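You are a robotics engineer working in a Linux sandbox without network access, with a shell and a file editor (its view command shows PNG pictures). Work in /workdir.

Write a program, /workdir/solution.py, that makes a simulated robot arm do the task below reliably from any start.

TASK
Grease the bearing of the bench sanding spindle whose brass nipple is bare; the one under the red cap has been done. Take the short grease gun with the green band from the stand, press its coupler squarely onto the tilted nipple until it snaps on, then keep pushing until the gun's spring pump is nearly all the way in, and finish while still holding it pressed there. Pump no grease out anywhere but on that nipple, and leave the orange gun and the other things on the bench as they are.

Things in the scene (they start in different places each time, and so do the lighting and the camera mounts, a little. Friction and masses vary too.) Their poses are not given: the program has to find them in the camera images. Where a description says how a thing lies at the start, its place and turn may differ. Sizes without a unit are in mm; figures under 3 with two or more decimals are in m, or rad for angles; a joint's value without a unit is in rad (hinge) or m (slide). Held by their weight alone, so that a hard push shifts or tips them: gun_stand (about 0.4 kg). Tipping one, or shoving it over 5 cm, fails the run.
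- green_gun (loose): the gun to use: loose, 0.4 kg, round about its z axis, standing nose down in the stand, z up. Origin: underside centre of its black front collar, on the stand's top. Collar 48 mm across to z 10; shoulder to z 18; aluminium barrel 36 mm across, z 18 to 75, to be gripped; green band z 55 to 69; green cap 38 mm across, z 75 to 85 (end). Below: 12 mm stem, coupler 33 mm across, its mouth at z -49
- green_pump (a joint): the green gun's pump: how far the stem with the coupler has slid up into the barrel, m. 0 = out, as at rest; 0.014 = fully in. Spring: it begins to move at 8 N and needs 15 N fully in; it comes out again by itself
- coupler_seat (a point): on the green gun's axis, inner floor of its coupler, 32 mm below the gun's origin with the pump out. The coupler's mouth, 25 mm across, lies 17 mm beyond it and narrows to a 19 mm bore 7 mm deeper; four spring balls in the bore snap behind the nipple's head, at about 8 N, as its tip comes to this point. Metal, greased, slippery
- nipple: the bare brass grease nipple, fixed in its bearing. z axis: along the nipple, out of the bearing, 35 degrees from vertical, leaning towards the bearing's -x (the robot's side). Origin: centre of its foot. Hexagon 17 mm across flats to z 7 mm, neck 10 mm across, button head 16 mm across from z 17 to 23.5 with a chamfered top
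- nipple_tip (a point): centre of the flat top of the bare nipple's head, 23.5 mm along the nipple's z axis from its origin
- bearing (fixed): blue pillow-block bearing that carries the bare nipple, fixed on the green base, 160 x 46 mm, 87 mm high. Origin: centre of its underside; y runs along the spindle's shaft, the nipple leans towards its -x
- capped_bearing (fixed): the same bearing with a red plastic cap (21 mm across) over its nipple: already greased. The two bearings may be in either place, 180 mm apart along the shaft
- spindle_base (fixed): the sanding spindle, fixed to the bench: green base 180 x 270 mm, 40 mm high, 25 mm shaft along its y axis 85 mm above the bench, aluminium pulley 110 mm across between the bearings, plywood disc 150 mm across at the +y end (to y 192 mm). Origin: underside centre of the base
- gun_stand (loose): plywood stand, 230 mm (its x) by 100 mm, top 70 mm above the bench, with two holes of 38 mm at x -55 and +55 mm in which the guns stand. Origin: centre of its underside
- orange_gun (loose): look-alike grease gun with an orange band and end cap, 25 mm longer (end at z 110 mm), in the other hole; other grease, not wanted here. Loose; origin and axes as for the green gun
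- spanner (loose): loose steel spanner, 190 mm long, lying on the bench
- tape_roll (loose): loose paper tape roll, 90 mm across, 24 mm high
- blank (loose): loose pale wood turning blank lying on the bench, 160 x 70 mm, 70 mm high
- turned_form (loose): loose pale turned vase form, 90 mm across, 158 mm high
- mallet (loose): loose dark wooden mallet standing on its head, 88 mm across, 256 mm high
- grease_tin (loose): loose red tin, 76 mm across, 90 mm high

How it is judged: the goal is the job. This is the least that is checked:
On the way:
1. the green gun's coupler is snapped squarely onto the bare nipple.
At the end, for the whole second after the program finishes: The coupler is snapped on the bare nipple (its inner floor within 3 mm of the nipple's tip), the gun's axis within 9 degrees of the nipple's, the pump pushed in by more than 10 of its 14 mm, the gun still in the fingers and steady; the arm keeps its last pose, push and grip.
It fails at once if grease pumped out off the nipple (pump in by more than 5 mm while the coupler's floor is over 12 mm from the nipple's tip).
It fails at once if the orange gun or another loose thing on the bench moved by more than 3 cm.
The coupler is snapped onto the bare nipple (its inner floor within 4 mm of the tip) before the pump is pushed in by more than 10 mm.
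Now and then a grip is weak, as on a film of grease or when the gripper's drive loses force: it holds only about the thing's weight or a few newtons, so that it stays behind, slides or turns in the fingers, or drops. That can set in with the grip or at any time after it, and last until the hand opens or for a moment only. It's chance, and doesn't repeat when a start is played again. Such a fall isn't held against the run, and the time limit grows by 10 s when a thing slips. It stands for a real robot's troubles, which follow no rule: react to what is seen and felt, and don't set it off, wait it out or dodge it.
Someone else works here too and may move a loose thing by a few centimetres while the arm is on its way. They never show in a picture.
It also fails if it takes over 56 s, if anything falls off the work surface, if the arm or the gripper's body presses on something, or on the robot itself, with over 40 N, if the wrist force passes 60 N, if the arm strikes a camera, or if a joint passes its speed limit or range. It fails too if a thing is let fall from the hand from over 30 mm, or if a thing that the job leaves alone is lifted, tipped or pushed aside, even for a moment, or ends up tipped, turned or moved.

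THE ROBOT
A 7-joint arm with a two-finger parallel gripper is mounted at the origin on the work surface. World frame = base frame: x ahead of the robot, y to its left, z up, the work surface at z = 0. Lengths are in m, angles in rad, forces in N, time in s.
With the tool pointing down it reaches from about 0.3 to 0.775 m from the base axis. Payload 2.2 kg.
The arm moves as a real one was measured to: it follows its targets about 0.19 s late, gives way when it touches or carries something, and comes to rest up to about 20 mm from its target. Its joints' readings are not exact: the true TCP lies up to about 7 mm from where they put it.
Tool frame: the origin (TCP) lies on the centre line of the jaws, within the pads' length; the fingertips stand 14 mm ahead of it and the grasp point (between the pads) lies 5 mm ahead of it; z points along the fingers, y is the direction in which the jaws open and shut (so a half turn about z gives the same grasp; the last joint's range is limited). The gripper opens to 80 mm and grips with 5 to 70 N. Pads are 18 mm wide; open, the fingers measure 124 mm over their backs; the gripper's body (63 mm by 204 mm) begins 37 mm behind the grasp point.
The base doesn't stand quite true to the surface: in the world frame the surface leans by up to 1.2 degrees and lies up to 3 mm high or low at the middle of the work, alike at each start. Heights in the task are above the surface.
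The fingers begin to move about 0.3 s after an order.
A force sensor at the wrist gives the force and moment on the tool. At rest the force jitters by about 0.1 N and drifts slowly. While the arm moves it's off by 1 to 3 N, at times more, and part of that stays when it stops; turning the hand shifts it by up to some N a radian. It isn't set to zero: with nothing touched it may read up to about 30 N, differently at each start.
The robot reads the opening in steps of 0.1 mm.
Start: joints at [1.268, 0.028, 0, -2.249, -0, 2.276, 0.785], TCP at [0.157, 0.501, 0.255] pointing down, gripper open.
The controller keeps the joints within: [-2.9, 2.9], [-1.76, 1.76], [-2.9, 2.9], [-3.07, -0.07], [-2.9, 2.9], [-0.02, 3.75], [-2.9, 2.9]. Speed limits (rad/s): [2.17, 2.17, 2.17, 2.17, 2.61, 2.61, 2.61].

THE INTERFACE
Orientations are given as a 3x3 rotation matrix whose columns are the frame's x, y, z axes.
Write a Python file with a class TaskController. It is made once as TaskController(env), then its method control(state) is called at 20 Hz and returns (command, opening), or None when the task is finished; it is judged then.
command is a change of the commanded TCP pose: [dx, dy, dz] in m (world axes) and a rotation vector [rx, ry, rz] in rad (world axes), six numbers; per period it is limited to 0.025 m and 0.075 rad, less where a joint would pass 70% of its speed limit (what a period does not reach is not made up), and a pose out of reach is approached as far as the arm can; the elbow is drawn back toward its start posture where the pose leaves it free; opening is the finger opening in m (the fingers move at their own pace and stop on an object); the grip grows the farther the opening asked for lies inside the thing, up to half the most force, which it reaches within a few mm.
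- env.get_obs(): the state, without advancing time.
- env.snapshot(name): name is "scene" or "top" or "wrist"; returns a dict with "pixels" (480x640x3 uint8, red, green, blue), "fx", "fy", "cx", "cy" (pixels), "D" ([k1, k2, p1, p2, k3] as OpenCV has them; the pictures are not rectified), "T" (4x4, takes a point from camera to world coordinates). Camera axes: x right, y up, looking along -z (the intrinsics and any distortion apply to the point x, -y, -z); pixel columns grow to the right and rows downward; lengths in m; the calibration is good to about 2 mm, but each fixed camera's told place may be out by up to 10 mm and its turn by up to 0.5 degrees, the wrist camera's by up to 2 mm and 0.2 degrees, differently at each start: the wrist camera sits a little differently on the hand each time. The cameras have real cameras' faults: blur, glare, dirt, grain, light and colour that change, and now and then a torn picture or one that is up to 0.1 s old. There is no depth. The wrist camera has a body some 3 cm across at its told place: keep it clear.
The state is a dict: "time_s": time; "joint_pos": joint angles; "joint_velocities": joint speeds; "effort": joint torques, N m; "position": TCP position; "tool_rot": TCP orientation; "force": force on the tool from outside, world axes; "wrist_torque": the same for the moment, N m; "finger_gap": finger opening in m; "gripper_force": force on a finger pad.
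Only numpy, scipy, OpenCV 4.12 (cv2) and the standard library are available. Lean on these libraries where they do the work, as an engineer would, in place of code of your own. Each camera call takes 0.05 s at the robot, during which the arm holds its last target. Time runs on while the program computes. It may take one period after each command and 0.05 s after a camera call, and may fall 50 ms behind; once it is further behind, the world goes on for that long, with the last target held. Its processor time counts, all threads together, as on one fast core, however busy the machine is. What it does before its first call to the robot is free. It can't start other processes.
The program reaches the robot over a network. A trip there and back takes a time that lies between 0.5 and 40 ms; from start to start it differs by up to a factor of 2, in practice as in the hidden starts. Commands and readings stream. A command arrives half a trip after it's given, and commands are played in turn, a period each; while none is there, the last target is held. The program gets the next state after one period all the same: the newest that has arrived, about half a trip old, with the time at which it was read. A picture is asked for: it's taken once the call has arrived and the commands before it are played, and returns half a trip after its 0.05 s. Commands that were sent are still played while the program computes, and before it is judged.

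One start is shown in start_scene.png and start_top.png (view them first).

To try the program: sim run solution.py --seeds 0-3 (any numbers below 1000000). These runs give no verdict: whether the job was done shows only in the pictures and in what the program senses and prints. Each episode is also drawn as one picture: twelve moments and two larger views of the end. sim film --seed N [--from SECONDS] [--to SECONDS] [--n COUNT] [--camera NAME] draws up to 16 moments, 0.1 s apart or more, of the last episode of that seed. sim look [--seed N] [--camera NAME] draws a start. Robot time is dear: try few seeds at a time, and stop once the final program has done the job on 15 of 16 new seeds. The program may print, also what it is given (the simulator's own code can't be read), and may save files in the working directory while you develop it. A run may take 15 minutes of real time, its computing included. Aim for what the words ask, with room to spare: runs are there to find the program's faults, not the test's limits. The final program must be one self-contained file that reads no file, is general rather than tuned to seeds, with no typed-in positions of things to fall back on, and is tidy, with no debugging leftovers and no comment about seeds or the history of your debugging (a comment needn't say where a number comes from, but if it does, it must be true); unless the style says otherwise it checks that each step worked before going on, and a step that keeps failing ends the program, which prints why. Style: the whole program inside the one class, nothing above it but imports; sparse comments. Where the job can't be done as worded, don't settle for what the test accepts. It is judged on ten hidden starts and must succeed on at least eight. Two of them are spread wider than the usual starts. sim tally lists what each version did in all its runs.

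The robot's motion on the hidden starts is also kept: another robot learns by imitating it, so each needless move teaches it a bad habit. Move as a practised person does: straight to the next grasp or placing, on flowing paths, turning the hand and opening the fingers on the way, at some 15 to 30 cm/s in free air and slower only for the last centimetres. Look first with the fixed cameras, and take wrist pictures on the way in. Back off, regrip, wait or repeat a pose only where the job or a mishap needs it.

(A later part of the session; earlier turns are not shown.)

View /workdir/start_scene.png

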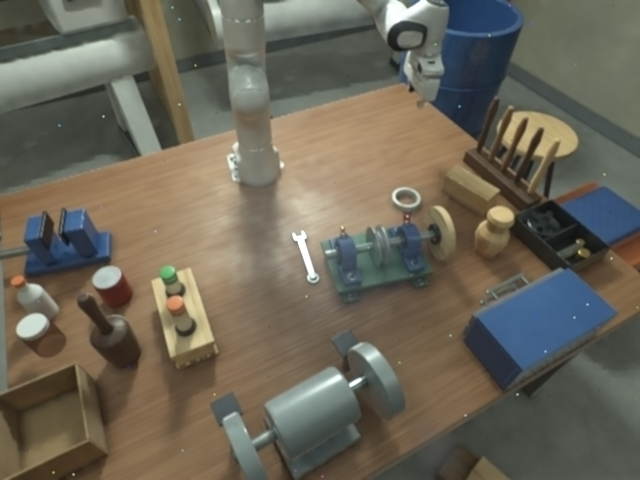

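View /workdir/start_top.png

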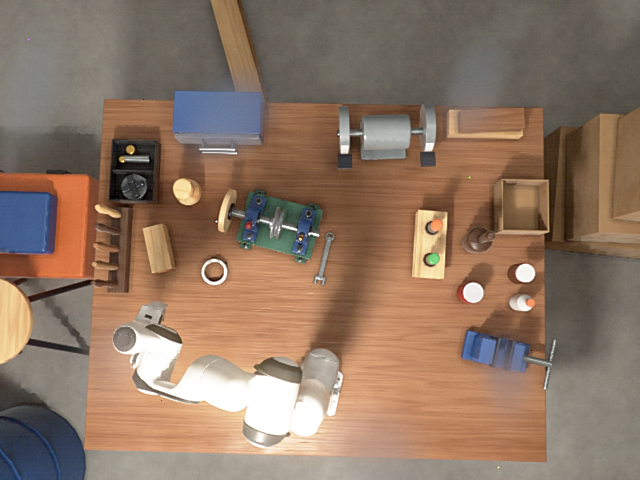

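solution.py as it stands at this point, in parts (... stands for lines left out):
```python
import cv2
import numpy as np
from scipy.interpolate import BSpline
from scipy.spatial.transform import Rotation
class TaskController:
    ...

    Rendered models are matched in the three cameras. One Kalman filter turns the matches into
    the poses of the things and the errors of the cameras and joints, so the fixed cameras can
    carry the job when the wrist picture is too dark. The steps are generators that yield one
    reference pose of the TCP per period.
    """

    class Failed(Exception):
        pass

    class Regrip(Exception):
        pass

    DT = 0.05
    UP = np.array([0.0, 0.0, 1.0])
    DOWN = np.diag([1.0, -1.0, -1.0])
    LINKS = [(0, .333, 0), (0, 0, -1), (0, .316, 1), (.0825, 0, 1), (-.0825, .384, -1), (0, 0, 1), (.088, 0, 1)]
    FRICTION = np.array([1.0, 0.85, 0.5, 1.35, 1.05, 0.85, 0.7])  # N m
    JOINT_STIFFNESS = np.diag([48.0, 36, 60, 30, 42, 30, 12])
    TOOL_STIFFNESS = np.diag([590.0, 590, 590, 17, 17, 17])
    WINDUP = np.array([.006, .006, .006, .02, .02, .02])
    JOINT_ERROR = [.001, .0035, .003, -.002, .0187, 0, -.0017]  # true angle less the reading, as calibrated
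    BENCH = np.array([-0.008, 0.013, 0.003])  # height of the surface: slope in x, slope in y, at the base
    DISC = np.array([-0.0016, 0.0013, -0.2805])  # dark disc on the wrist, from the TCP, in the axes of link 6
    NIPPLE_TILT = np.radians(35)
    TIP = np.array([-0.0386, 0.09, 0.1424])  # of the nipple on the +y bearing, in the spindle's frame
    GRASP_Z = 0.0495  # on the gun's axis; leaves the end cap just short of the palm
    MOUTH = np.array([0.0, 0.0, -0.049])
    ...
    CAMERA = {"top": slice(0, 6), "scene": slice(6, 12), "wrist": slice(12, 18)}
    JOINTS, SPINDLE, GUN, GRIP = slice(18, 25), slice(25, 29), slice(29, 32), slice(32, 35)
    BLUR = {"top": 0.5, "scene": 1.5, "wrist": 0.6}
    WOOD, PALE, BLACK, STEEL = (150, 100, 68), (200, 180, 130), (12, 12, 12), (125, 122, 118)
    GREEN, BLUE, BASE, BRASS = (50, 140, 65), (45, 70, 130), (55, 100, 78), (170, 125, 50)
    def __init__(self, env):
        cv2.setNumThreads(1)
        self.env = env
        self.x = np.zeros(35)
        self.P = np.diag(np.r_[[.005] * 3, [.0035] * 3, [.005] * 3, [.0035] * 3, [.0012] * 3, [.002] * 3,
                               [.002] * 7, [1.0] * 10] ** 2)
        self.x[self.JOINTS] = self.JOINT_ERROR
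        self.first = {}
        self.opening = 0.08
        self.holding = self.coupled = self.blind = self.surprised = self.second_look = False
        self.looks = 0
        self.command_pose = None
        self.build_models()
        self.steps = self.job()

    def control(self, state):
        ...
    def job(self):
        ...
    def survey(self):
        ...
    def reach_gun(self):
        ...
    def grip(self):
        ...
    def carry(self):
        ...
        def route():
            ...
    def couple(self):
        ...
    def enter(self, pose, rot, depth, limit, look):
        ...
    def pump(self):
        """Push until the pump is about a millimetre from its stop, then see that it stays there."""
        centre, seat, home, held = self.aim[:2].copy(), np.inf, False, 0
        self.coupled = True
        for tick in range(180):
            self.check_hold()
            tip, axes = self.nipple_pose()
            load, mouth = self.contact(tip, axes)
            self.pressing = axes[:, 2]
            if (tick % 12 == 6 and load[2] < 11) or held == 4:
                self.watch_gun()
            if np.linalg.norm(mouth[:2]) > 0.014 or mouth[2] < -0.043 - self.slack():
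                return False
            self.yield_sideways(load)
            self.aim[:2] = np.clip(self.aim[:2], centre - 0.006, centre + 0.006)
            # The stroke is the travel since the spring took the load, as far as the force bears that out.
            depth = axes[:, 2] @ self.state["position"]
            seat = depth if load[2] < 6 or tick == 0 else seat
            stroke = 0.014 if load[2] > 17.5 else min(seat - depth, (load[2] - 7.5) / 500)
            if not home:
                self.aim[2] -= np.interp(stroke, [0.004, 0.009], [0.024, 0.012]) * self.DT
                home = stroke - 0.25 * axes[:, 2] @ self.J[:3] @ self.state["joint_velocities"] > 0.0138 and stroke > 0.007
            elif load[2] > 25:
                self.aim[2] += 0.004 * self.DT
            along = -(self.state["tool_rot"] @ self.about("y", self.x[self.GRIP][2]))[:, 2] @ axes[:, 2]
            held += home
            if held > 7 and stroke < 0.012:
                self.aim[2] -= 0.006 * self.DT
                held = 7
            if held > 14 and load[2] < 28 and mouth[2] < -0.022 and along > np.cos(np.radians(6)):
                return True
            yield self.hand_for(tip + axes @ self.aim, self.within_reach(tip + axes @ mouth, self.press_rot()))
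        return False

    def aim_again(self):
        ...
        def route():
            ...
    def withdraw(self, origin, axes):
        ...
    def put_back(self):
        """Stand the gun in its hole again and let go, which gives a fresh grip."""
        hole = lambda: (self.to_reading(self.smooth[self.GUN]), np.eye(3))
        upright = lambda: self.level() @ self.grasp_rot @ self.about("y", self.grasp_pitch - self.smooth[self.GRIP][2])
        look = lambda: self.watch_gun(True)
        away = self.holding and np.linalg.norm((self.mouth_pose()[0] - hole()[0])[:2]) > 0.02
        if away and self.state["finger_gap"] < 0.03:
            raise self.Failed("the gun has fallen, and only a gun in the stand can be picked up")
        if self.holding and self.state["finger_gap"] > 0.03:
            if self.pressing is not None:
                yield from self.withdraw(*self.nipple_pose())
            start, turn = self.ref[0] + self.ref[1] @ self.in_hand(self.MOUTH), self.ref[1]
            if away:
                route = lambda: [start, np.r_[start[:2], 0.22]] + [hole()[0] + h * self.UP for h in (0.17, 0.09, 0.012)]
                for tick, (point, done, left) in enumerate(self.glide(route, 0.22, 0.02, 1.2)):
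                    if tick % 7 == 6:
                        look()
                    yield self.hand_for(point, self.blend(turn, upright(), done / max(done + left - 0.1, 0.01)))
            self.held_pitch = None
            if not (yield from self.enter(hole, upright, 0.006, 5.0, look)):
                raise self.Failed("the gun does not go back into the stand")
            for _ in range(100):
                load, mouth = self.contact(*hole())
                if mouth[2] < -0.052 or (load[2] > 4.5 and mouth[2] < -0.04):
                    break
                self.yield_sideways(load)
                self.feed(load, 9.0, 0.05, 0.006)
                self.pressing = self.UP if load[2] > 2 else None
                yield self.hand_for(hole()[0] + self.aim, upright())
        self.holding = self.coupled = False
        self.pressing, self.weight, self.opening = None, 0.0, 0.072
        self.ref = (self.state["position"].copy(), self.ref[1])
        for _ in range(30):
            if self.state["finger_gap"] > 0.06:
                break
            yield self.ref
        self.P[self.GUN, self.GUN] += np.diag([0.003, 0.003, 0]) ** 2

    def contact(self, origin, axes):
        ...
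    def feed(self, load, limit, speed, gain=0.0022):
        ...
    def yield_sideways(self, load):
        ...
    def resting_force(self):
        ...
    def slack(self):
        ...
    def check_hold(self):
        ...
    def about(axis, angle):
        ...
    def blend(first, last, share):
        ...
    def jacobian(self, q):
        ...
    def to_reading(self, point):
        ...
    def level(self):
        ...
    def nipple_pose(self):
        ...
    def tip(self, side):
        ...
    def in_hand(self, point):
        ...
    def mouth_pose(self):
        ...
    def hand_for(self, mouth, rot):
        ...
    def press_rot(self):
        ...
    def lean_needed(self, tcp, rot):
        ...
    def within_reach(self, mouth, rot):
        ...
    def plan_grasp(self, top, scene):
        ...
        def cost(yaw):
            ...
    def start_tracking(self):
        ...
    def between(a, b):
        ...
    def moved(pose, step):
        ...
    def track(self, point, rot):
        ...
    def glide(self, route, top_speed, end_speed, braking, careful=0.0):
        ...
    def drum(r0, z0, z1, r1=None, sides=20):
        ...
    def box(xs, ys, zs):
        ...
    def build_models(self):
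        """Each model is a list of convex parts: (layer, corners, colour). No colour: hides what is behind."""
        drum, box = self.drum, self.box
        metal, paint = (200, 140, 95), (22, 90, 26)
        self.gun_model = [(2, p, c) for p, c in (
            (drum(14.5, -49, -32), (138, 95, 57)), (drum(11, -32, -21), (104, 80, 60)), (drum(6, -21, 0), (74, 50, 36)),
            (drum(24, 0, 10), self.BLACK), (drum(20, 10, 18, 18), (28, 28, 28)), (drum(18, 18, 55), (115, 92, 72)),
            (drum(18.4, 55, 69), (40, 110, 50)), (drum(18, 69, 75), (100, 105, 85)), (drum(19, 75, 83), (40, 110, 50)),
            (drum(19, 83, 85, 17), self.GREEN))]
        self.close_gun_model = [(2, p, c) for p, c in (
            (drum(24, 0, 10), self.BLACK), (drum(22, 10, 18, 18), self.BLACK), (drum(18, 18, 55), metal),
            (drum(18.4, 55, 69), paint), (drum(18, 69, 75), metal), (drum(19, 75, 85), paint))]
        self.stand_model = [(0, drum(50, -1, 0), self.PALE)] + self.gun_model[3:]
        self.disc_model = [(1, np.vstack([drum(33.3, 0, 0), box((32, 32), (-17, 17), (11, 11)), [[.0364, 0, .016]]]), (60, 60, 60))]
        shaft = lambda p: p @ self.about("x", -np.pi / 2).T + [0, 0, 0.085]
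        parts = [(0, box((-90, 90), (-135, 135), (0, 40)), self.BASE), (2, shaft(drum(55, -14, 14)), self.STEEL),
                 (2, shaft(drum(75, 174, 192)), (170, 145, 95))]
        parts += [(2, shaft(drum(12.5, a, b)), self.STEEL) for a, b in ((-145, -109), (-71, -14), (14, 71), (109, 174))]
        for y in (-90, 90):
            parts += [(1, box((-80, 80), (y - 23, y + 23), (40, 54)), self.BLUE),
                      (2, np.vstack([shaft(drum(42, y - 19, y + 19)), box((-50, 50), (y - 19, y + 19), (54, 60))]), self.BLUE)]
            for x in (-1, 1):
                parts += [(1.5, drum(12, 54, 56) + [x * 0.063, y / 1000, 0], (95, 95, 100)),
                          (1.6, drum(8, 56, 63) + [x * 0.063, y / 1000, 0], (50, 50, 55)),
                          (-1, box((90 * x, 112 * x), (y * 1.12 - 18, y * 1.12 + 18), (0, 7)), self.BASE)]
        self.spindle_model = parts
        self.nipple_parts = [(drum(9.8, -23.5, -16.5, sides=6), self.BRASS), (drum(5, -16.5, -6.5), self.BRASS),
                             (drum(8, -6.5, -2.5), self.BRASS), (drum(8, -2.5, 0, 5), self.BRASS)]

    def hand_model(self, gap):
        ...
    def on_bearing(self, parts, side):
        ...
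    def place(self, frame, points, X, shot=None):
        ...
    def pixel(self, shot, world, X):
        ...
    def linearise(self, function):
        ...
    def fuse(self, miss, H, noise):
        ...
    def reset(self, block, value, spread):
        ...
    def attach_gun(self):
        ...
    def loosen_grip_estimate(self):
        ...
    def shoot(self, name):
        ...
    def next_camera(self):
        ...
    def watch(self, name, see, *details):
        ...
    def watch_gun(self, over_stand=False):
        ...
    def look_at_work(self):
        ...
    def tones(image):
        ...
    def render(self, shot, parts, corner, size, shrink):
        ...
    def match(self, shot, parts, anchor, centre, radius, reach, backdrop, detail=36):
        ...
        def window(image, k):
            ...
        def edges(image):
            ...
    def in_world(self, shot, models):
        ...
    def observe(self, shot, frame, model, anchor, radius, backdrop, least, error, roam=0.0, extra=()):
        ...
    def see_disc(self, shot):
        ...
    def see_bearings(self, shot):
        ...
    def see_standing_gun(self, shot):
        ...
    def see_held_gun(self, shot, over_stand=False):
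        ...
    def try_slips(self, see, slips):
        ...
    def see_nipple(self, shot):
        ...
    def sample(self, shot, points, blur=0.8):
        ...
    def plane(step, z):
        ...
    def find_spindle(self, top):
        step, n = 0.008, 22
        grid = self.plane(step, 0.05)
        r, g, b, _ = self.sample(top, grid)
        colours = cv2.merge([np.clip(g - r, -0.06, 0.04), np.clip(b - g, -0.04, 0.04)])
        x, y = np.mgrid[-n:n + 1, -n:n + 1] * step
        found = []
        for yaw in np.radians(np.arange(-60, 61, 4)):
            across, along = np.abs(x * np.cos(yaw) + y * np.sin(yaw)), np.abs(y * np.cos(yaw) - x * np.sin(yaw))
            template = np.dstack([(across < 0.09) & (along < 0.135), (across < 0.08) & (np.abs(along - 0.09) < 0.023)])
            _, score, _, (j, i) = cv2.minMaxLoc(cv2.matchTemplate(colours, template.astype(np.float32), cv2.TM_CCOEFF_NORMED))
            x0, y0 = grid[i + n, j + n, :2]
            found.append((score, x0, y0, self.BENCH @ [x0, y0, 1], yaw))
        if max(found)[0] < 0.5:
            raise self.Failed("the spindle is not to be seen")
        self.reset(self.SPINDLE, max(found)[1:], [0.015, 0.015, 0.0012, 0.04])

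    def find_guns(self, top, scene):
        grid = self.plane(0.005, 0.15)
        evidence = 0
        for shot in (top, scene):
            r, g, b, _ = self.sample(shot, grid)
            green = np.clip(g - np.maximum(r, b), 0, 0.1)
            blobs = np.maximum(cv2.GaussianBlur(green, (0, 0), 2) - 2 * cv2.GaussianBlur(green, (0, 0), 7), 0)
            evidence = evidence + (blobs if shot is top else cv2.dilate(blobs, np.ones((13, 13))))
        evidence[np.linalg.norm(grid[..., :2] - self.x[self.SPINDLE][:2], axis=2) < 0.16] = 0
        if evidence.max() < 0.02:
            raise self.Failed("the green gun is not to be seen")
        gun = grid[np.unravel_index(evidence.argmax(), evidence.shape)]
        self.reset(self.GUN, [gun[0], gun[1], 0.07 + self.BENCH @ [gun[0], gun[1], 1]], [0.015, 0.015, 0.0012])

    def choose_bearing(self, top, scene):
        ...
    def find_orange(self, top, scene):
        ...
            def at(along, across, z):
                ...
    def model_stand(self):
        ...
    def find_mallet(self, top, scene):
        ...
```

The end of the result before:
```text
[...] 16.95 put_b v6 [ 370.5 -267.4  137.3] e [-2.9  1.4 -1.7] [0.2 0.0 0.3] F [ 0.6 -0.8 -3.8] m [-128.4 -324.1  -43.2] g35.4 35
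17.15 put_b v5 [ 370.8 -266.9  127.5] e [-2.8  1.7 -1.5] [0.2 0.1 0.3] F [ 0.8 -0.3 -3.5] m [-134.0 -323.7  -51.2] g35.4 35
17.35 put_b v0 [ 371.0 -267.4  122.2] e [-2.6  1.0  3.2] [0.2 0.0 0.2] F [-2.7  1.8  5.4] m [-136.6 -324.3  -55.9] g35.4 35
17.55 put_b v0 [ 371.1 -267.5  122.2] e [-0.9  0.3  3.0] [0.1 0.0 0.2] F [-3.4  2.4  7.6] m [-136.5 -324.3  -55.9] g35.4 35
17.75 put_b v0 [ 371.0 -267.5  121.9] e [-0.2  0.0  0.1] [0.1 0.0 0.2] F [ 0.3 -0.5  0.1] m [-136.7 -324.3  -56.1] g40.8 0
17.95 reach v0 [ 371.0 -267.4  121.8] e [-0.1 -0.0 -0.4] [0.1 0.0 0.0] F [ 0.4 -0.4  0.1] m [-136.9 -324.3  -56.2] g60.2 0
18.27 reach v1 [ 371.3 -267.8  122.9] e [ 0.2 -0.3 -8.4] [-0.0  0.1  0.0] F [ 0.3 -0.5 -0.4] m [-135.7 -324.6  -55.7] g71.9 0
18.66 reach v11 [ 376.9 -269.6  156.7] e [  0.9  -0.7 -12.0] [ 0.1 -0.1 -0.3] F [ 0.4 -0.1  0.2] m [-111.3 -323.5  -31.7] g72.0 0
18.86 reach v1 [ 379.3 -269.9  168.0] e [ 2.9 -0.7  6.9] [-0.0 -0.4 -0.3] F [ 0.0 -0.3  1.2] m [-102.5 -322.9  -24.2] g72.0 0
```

```bash
cd /workdir && export OMP_NUM_THREADS=1; python3 - <<'E'
s=open('solution.py').read()
def rep(a,b):
    global s
    assert s.count(a)==1,(a,s.count(a)); s=s.replace(a,b)
rep("""                yield self.hand_for(hole()[0] + self.aim, upright())
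""","""                yield self.hand_for(hole()[0] + self.aim, upright())
            self.x[self.GUN][:2] += mouth[:2]
""")
rep("""along > np.cos(np.radians(6)):
                return True
""","""along > np.cos(np.radians(6)):
                print(f"Done at {self.state['time_s']:.1f} s: pressing with {load[2]:.1f} N, the pump about "
                      f"{1000 * stroke:.0f} mm in, {1000 * np.linalg.norm(mouth[:2]):.0f} mm off the nipple's axis as seen")
                return True
""")
rep("        self.command_pose = None\n","        self.command_pose = self.held_pitch = None\n")
rep("""    class Failed(Exception):
        pass

    class Regrip(Exception):
        pass
""","""    class Failed(Exception):
        \"\"\"The job cannot go on.\"\"\"

    class Regrip(Exception):
        \"\"\"The hold on the gun is missed or lost.\"\"\"
""")
rep("""        self.P[self.GUN, self.GUN] += np.diag([0.003, 0.003, 0]) ** 2
""","""        self.P[self.GUN, self.GUN] += np.diag([0.003, 0.003, 0]) ** 2
""")
open('solution.py','w').write(s)
E
python3 -m pyflakes solution.py 2>&1 | head; awk 'length>130' solution.py | wc -l; grep -n "#" solution.py; sed -n 74,135p solution.py; grep -n "self.found\|return \[\|return self.observe" solution.py; python3 simpress.py | awk '{print}' | cut -c1-90 | head -4
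```

```text
2
26:    FRICTION = np.array([1.0, 0.85, 0.5, 1.35, 1.05, 0.85, 0.7])  # N m
30:    JOINT_ERROR = [.001, .0035, .003, -.002, .0187, 0, -.0017]  # true angle less the reading, as calibrated
31:    BENCH = np.array([-0.008, 0.013, 0.003])  # height of the surface: slope in x, slope in y, at the base
32:    DISC = np.array([-0.0016, 0.0013, -0.2805])  # dark disc on the wrist, from the TCP, in the axes of link 6
35:    TIP = np.array([-0.0386, 0.09, 0.1424])  # of the nipple on the +y bearing, in the spindle's frame
36:    GRASP_Z = 0.0495  # on the gun's axis; leaves the end cap just short of the palm
39:    # Layout of the filter's state. GRIP is the gun in the hand: offset, height of the grasp, pitch.
74:    # ---- the job ----
155:            # Come in a little to one side, so that the gun does not hide the nipple from the wrist camera.
219:                # Only the wall of the opening can push this hard sideways on the slippery coupler.
242:            # The stroke is the travel since the spring took the load, as far as the force bears that out.
360:    # ---- poses ----
440:    # ---- motion ----
479:            # The lead along a push is the arm's spring. It is laid the way that the arm bends, so the force stays axial.
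487:        # Along a fast motion the error is mostly lag.
517:    # ---- models and filter ----
625:    # ---- seeing ----
721:        # A lens blurs light, not grey levels, which makes dark things look slimmer.
744:        # A picture may be stale, so it says little along the way that the point moves in it.
767:            # A thing that is not where it should be is believed only when a second picture agrees.
797:            # Only the edges within the gun's outline count: what lies behind it keeps changing.
    # ---- the job ----

    def job(self):
        self.survey()
        for _ in range(4):
            try:
                yield from self.reach_gun()
                yield from self.grip()
                yield from self.carry()
                yield from self.couple()
                return
            except self.Regrip as why:
                print(f"At {self.state['time_s']:.1f} s: {why}; gripping again")
                yield from self.put_back()
        raise self.Failed("no firm hold on the gun in four tries")

    def survey(self):
        top, scene = self.shoot("top"), self.shoot("scene")
        self.shoot("wrist")
        self.first = {"top": top["pixels"], "scene": scene["pixels"]}
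        self.find_spindle(top)
        self.find_guns(top, scene)
        self.see_disc(top)
        self.see_bearings(top)
        self.see_standing_gun(top)
        self.see_bearings(scene)
        self.find_orange(top, scene)
        self.see_standing_gun(scene)
        self.choose_bearing(top, scene)
        self.plan_grasp(top, scene)

    def reach_gun(self):
        start, turn = self.ref
        grasp = lambda: self.to_reading(self.x[self.GUN] + self.grasp_z * self.UP) - 0.005 * self.grasp_rot[:, 2]
        if np.linalg.norm(start - grasp()) > 0.2:
            middle = (start + grasp()) / 2
            middle[:2] *= max(1.0, 0.46 / np.hypot(*middle[:2]))
            middle[2] = 0.27
            route = lambda: [start, middle] + [grasp() + h * self.UP for h in (0.16, 0.10, 0.05, 0.0)]
        else:
            route = lambda: [start, start + 0.03 * self.UP] + [grasp() + h * self.UP for h in (0.06, 0.04, 0.0)]
        looks = [0.4, 0.24, 0.19, 0.15, 0.12, 0.095, 0.075, 0.06, 0.047]
        self.tare = self.resting_force()
        for point, done, left in self.glide(route, 0.28, 0.02, 1.4):
            if looks and left < looks[0]:
                looks = [due for due in looks if due < left]
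                name = "top" if left > 0.3 else self.next_camera()
                if name == "top":
                    self.see_disc(self.shoot(name))
                else:
                    self.watch(name, self.see_standing_gun)
            if left < 0.2:
                self.opening = 0.072
            if left > 0.012:
                self.tare = self.resting_force()
            if left < 0.08 and (self.force - self.tare)[2] > 4 + 40 * left:
                if left > 0.012:
                    raise self.Regrip("the fingers met something above the gun")
                break
            yield point, self.blend(turn, self.level() @ self.grasp_rot, done / max(done + left - 0.1, 0.01))

    def grip(self):
157:            return [start, start + 0.05 * self.UP, start + 0.13 * self.UP, np.r_[start[:2], 0.235]] + [
271:            return [start] + [tip + axes[:, 2] * out + aside * side
559:        return [(2, self.box((-33, 33), (-104, 104), (-100, -32)), None)] + [
563:        return [(3, p @ self.about("y", -self.NIPPLE_TILT).T + self.tip(side), c) for p, c in parts]
782:        return self.observe(shot, "tool", model, turn @ self.DISC, 0.04, (190, 190, 190), 0.55, 0.001)
785:        return [self.observe(shot, "spindle", self.spindle_model, [0, 0.09 * side, 0.07], 0.11, self.WOOD, 0.3, 0.001)
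791:            return self.observe(shot, "stand", self.stand_model, [0, 0, 0.045], 0.065, self.WOOD, 0.35, 0.001, 0.05, hand)
792:        return self.observe(shot, "stand", self.stand_model, [0, 0, 0.08], 0.034, self.WOOD, 0.4, 0.001, 0.05)
829:        return self.observe(shot, "spindle", self.on_bearing(self.nipple_parts, self.side), self.tip(self.side),
926:        return [offsets[np.argmax(total), :2]] if total.max() > 0.52 else []
multiprocessing.pool.RemoteTraceback: 
"""
Traceback (most recent call last):
  File "/workdir/simpress.py", line 26, in run
    st=e.get_obs();st['force']=S['F']+r.normal(0,.15,3);u=c.control(st)
                                                          ~~~~~~~~~^^^^
  File "/workdir/solution.py", line 67, in control
    return self.track(*next(self.steps)), self.opening
                       ~~~~^^^^^^^^^^^^
  File "/workdir/solution.py", line 82, in job
    yield from self.carry()
  File "/workdir/solution.py", line 172, in carry
    self.look_at_work()
    ~~~~~~~~~~~~~~~~~^^
  File "/workdir/solution.py", line 661, in look_at_work
    if shot["name"] == "wrist":
       ~~~~^^^^^^^^
TypeError: tuple indices must be integers or slices, not str
"""

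The above exception was the direct cause of the following exception:

Traceback (most recent call last):
  File "/workdir/simpress.py", line 41, in <module>
    for x in p.starmap(run,J):print(x[0],np.array(x[1])*1000,*x[2:])
             ~~~~~~~~~^^^^^^^
TypeError: tuple indices must be integers or slices, not str
```

```bash
cd /workdir && export OMP_NUM_THREADS=1; python3 - <<'E'
s=open('solution.py').read()
def rep(a,b):
    global s
    assert s.count(a)==1,(a,s.count(a)); s=s.replace(a,b)
a=s.index("    def survey(self):");b=s.index("    def reach_gun")
s=s[:a]+'''    def survey(self):
        for _ in range(3):
            top, scene = self.shoot("top"), self.shoot("scene")
            self.shoot("wrist")
            self.first = {"top": top["pixels"], "scene": scene["pixels"]}
            if not (self.find_spindle(top) and self.find_guns(top, scene)):
                continue
            self.see_disc(top)
            bearings, gun = self.see_bearings(top), self.see_standing_gun(top)
            self.see_bearings(scene)
            self.find_orange(top, scene)
            gun |= self.see_standing_gun(scene)
            if gun and any(bearings):
                self.choose_bearing(top, scene)
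                self.plan_grasp(top, scene)
                return
        raise self.Failed("the spindle or the green gun is not to be seen")

'''+s[b:]
rep("""        if max(found)[0] < 0.5:
            raise self.Failed("the spindle is not to be seen")
        self.reset(self.SPINDLE, max(found)[1:], [0.015, 0.015, 0.0012, 0.04])
""","""        self.reset(self.SPINDLE, max(found)[1:], [0.015, 0.015, 0.0012, 0.04])
        return max(found)[0] > 0.5
""")
rep("""        if evidence.max() < 0.02:
            raise self.Failed("the green gun is not to be seen")
""","")
rep("""1]], [0.015, 0.015, 0.0012])
""","""1]], [0.015, 0.015, 0.0012])
        return evidence.max() > 0.02
""")
s=s.replace("find_guns","find_gun")
rep('        return self.observe(shot, "tool", model','        self.observe(shot, "tool", model')
rep('''        return self.observe(shot, "spindle", self.on_bearing(self.nipple_parts, self.side), self.tip(self.side),
                            0.016,''','''        self.observe(shot, "spindle", self.on_bearing(self.nipple_parts, self.side), self.tip(self.side),
                     0.016,''')
open('solution.py','w').write(s)
E
awk 'length>126{print FNR": "$0}' solution.py; grep -n "watch" simpress.py; sed -i "s/return ({'name':'x'},1)/return {'name':'x'}/" simpress.py; cat offline0.py | head -30; python3 replay.py
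```

```text
372:         return Rotation.from_rotvec(Rotation.from_matrix(last @ first.T).as_rotvec() * s * s * (3 - 2 * s)).as_matrix() @ first
378:             frame = frame @ [[c, -s, 0, a], [s * k, c * k, -twist, -d * twist], [s * twist, c * twist, k, d * k], [0, 0, 0, 1]]
419:         return Rotation.from_rotvec(self.nipple_pose()[1][:, 1] * self.lean_needed(*self.hand_for(mouth, rot))).as_matrix() @ rot
545:         self.disc_model = [(1, np.vstack([drum(33.3, 0, 0), box((32, 32), (-17, 17), (11, 11)), [[.0364, 0, .016]]]), (60, 60, 60))]
552:                       (2, np.vstack([shaft(drum(42, y - 19, y + 19)), box((-50, 50), (y - 19, y + 19), (54, 60))]), self.BLUE)]
919:         offsets = offsets[(np.linalg.norm(offsets, axis=1) > 0.09) & (np.linalg.norm(offsets[:, :2] - self.orange, axis=1) > 0.09)]
9:    def watch(s,n,see,*a):return s.shoot(n),True
import pickle,cv2,numpy as np,time,sys,glob
from solution import TaskController as TC
np.set_printoptions(precision=1,suppress=True,linewidth=200)
class Env:
    def __init__(s,d): s.d=d
    def get_obs(s): return s.d['st']
    def snapshot(s,n): return s.d[n]
ims=[]
for k in range(16):
    d=pickle.load(open(f'd/start{k}.pkl','rb'));c=TC(Env(d));c.state=d['st'];c.start_tracking()
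    out=[]
    def rep(shot,frame,anchor,score,miss=None,sur=None):
        if miss is None: out.append(f"{shot['name'][0]}{frame[:2]} {score:.2f}")
        else: out[-1]+=f" {miss*1000} {sur:.0f}"
    c.report=rep
    t=time.process_time();c.survey();t=time.process_time()-t
    print(k,f"{t:.2f}",' | '.join(out),{a:round(float(b),2) for a,b in c.redness.items()})
    sh=c.shoot('top');im=d['top']['pixels'][...,::-1].copy();im=cv2.resize(im,None,fx=1.2,fy=1.2)
    m=c.find_mallet(sh,c.shoot('scene'));g=c.x[c.GUN]
    P=lambda p:tuple((c.pixel(sh,np.array(p)[None,None],c.x[None])[0,0]*1.2).astype(int))
    for p,col in ((c.place('spindle',c.tip(c.side),c.x[None])[0,0],(0,255,255)),(g+[0,0,.085],(0,255,0)),(g+np.r_[c.orange,.11],(0,0,255)),(np.r_[m,.08],(255,0,255))): cv2.circle(im,P(p),9,col,1)
    cv2.polylines(im,[np.array([P(g+[0,0,.1]+c.grasp_rot@[a,b,0]) for a,b in((.032,.102),(.032,.015),(.085,0),(.032,-.015),(.032,-.102),(-.032,-.102),(-.032,.102))])],True,(255,255,255))
    print('   mallet',c.mallet_score,c.spin,c.grasp_pitch)
    ims.append(im[160:400,210:660])
cv2.imwrite('a.png',np.vstack([np.hstack(ims[i*4:i*4+4]) for i in range(4)]))
00a6c lit  88 gun [ 0.0 -0.8  4.1] blind-lit [ 0.4 -0.1  0.1] seat [-0.5  0.1  0.1] blind [ 0.6  0.6 -0.8] grip [-0.4 48.4  0.3] [ 0.2 49.7  0.2]
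00a6cw lit  88 gun [ 0.1 -0.9  4.0] blind-lit [0.7 0.1 0.2] seat [-0.5 -0.3 -0.9] blind [ 0.3  0.6 -1.5] grip [-0.2 48.6  0.3] [ 0.7 49.5  0.2]
1c4c0 lit   0 gun [-0.6 -1.1  4.2] blind-lit [0.0 0.0 0.0] seat [-2.3  0.5 -0.1] blind [-2.3  0.5 -0.1] grip [ 0.7 47.0  0.2] [ 0.7 47.0  0.2]
1c4c0w lit   0 gun [-0.5 -0.9  4.0] blind-lit [0.0 0.0 0.0] seat [-2.5  0.9  0.0] blind [-2.5  0.9  0.0] grip [ 1.3 46.7  0.1] [ 1.3 46.7  0.1]
35915 lit 117 gun [ 0.4 -0.6  3.6] blind-lit [-1.2  0.1 -0.0] seat [-2.1 -1.1 -2.2] blind [-1.0 -2.1 -2.6] grip [ 0.4 48.1  0.1] [-0.5 48.3 -0.0]
35915w lit 117 gun [ 0.4 -0.6  3.7] blind-lit [-1.1 -0.1  0.0] seat [0.6 4.0 0.3] blind [ 2.2  3.0 -0.4] grip [ 0.3 48.3  0.1] [-0.5 48.6 -0.0]
50ecd lit   0 gun [-0.3 -0.8  4.5] blind-lit [0.0 0.0 0.0] seat [ 1.8 -1.0 -0.7] blind [ 1.8 -1.0 -0.7] grip [ 1.8 47.8  0.1] [ 1.8 47.8  0.1]
5767f lit   0 gun [-0.3 -1.3  3.9] blind-lit [0.0 0.0 0.0] seat [-0.3 -0.6 -0.1] blind [-0.3 -0.6 -0.1] grip [ 0.2 48.7  0.3] [ 0.2 48.7  0.3]
5767fw lit   0 gun [-0.3 -1.5  3.8] blind-lit [0.0 0.0 0.0] seat [  0.2   1.5 -16.6] blind [  0.2   1.5 -16.6] grip [ 1.0 64.4 -1.0] [ 1.0 64.4 -1.0]
64f70 lit  79 gun [-0.2 -0.5  3.4] blind-lit [ 0.2 -0.9  0.2] seat [ 1.0 -1.9 -2.2] blind [ 0.3 -2.4 -2.0] grip [-1.2 48.4  0.1] [-1.1 48.1  0.1]
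64f70w lit  79 gun [-0.3 -0.5  3.7] blind-lit [-0.0 -0.3  0.1] seat [-1.5 -2.2 -5.2] blind [-1.5 -3.3 -1.7] grip [ 2.9 52.2 -2.0] [-1.2 48.1  0.1]
7a056 lit   2 gun [-0.4 -0.8  3.3] blind-lit [0.0 0.0 0.0] seat [-0.4 -0.5 -1.1] blind [-0.4 -0.5 -1.1] grip [ 0.9 47.7  0.3] [ 0.9 47.7  0.3]
a54b3 lit  89 gun [-0.6 -0.3  3.0] blind-lit [-0.3 -0.7  0.2] seat [0.1 1.1 0.8] blind [-0.4  0.6  0.4] grip [-1.3 47.4  0.2] [-1.3 48.3 -0.1]
```

```bash
cd /workdir && export OMP_NUM_THREADS=1; python3 - <<'E'
s=open('solution.py').read()
def rep(a,b):
    global s
    assert s.count(a)==1,(a,s.count(a)); s=s.replace(a,b)
rep("""        return Rotation.from_rotvec(Rotation.from_matrix(last @ first.T).as_rotvec() * s * s * (3 - 2 * s)).as_matrix() @ first
""","""        turn = Rotation.from_matrix(last @ first.T).as_rotvec()
        return Rotation.from_rotvec(turn * s * s * (3 - 2 * s)).as_matrix() @ first
""")
rep("""[s * k, c * k, -twist, -d * twist], [s * twist""","""[s * k, c * k, -twist, -d * twist],
                             [s * twist""")
rep("""        return Rotation.from_rotvec(self.nipple_pose()[1][:, 1] * self.lean_needed(*self.hand_for(mouth, rot))).as_matrix() @ rot
""","""        lean = self.lean_needed(*self.hand_for(mouth, rot))
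        return Rotation.from_rotvec(self.nipple_pose()[1][:, 1] * lean).as_matrix() @ rot
""")
rep("""        self.disc_model = [(1, np.vstack([drum(33.3, 0, 0), box((32, 32), (-17, 17), (11, 11)), [[.0364, 0, .016]]]), (60, 60, 60))]
""","""        disc = np.vstack([drum(33.3, 0, 0), box((32, 32), (-17, 17), (11, 11)), [[.0364, 0, .016]]])
        self.disc_model = [(1, disc, (60, 60, 60))]
""")
rep("""            parts += [(1, box((-80, 80), (y - 23, y + 23), (40, 54)), self.BLUE),
                      (2, np.vstack([shaft(drum(42, y - 19, y + 19)), box((-50, 50), (y - 19, y + 19), (54, 60))]), self.BLUE)]
""","""            housing = np.vstack([shaft(drum(42, y - 19, y + 19)), box((-50, 50), (y - 19, y + 19), (54, 60))])
            parts += [(1, box((-80, 80), (y - 23, y + 23), (40, 54)), self.BLUE), (2, housing, self.BLUE)]
""")
rep("""        offsets = offsets[(np.linalg.norm(offsets, axis=1) > 0.09) & (np.linalg.norm(offsets[:, :2] - self.orange, axis=1) > 0.09)]
""","""        room = np.minimum(np.linalg.norm(offsets, axis=1), np.linalg.norm(offsets[:, :2] - self.orange, axis=1))
        offsets = offsets[room > 0.09]
""")
open('solution.py','w').write(s)
E
sed -i 's/return s.shoot(n),True/return s.shoot(n)/' simpress.py; python3 simpress.py | grep -v Done | cut -c1-80 | head -16; python3 - <<'E'
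import pickle
from solution import TaskController as TC
class Env:
    def __init__(s,d): s.d=d; s.n=0
    def get_obs(s): return s.d['st']
    def snapshot(s,n): s.n+=1; return s.d[n]
for k in range(16):
    d=pickle.load(open(f'd/start{k}.pkl','rb'));e=Env(d);c=TC(e);c.state=d['st'];c.start_tracking();c.survey();print(k,e.n,c.side,end=' | ')
E
sim run solution.py --seeds 100-103
```

```text
0 [ 2.0 -2.0  0.0] t 11.0-14.2 peak 22 pump 14.0 rim 0.0 [ 2.1 -0.4 15.1] ang 0.
1 [ 2.0 -2.0  0.0] t 10.9-14.1 peak 20 pump 14.3 rim 0.0 [ 0.6 -1.7 19.3] ang 0.
2 [ 2.0 -2.0  0.0] t 12.4-15.7 peak 18 pump 14.2 rim 0.0 [ 0.7 -0.9 17.8] ang 0.
3 [ 2.0 -2.0  0.0] t 10.1-12.5 peak 28 pump 14.3 rim 0.0 [ 0.4 -1.0 19.5] ang 0.
4 [ 2.0 -2.0  0.0] t 10.8-13.9 peak 19 pump 14.2 rim 0.0 [ 0.7 -1.1 18.4] ang 0.
5 [ 2.0 -2.0  0.0] t 10.4-13.3 peak 24 pump 14.5 rim 0.0 [-0.3 -0.6 22.6] ang 0.
6 [ 2.0 -2.0  0.0] t 10.1-12.8 peak 23 pump 14.1 rim 0.0 [ 1.0 -1.0 17.2] ang 0.
7 [ 2.0 -2.0  0.0] t 11.2-14.7 peak 23 pump 14.4 rim 0.0 [ 0.7 -1.2 21.0] ang 0.
0 [9.0 0.0 2.0] t 10.9-17.3 peak 21 pump 14.2 rim 1.0 [ 0.5 -1.1 18.7] ang 0.1 1
1 [ 4.9  7.6 -2.0] t 11.0-17.7 peak 22 pump 14.5 rim 1.0 [ 0.3 -0.8 22.3] ang 0.
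2 [-3.7  8.2  2.0] t 12.2-20.0 peak 21 pump 14.3 rim 0.9 [-0.0  0.0 20.3] ang 0.
3 [-8.9  1.3 -2.0] t 10.2-16.1 peak 23 pump 14.3 rim 1.5 [-0.0  0.0 20.1] ang 0.
4 [-5.9 -6.8  2.0] t 10.6-15.9 peak 23 pump 14.3 rim 0.8 [-0.4 -0.7 20.3] ang 0.
5 [ 2.6 -8.6 -2.0] t 10.5-16.4 peak 25 pump 14.5 rim 1.8 [-1.3 -1.2 22.4] ang 0.
6 [ 8.6 -2.5  2.0] t 10.1-15.6 peak 21 pump 14.2 rim 2.3 [-0.4 -0.6 17.4] ang 0.
7 [ 6.8  5.9 -2.0] t 11.3-18.4 peak 22 pump 14.4 rim 1.1 [-0.0 -0.0 21.1] ang 0.
0 3 1 | 1 3 1 | 2 3 -1 | 3 3 1 | 4 3 -1 | 5 3 1 | 6 3 -1 | 7 3 -1 | 8 3 1 | 9 3 -1 | 10 3 1 | 11 3 -1 | 12 3 1 | 13 3 1 | 14 3 -1 | 15 3 -1 | seed 100: ran (14.82 s, 0.2 s of it while the program computed)
  peaks (forces smoothed over 0.04 s; joint_speed as a share of its limit): {'wrist_N': 19.84, 'joint_speed': 0.45}
  printed:
    Done at 13.5 s: pressing with 23.7 N, the pump about 14 mm in, 1 mm off the nipple's axis as seen
seed 101: ran (16.34 s, 0.62 s of it while the program computed)
  peaks (forces smoothed over 0.04 s; joint_speed as a share of its limit): {'wrist_N': 20.43, 'joint_speed': 0.46}
  printed:
    Done at 15.0 s: pressing with 23.0 N, the pump about 14 mm in, 0 mm off the nipple's axis as seen
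seed 102: ran (16.77 s, 1.19 s of it while the program computed)
  peaks (forces smoothed over 0.04 s; joint_speed as a share of its limit): {'wrist_N': 19.02, 'joint_speed': 0.44}
  printed:
    Done at 15.5 s: pressing with 19.6 N, the pump about 14 mm in, 2 mm off the nipple's axis as seen
seed 103: ran (16.41 s, 0.5 s of it while the program computed)
  peaks (forces smoothed over 0.04 s; joint_speed as a share of its limit): {'wrist_N': 16.71, 'joint_speed': 0.65}
  printed:
    Done at 15.1 s: pressing with 16.8 N, the pump about 13 mm in, 1 mm off the nipple's axis as seen
seed 100 drawn, picture: /workdir/pics/film_60_100.png
seed 101 drawn, picture: /workdir/pics/film_60_101.png
seed 102 drawn, picture: /workdir/pics/film_60_102.png
seed 103 drawn, picture: /workdir/pics/film_60_103.png
4 run
```

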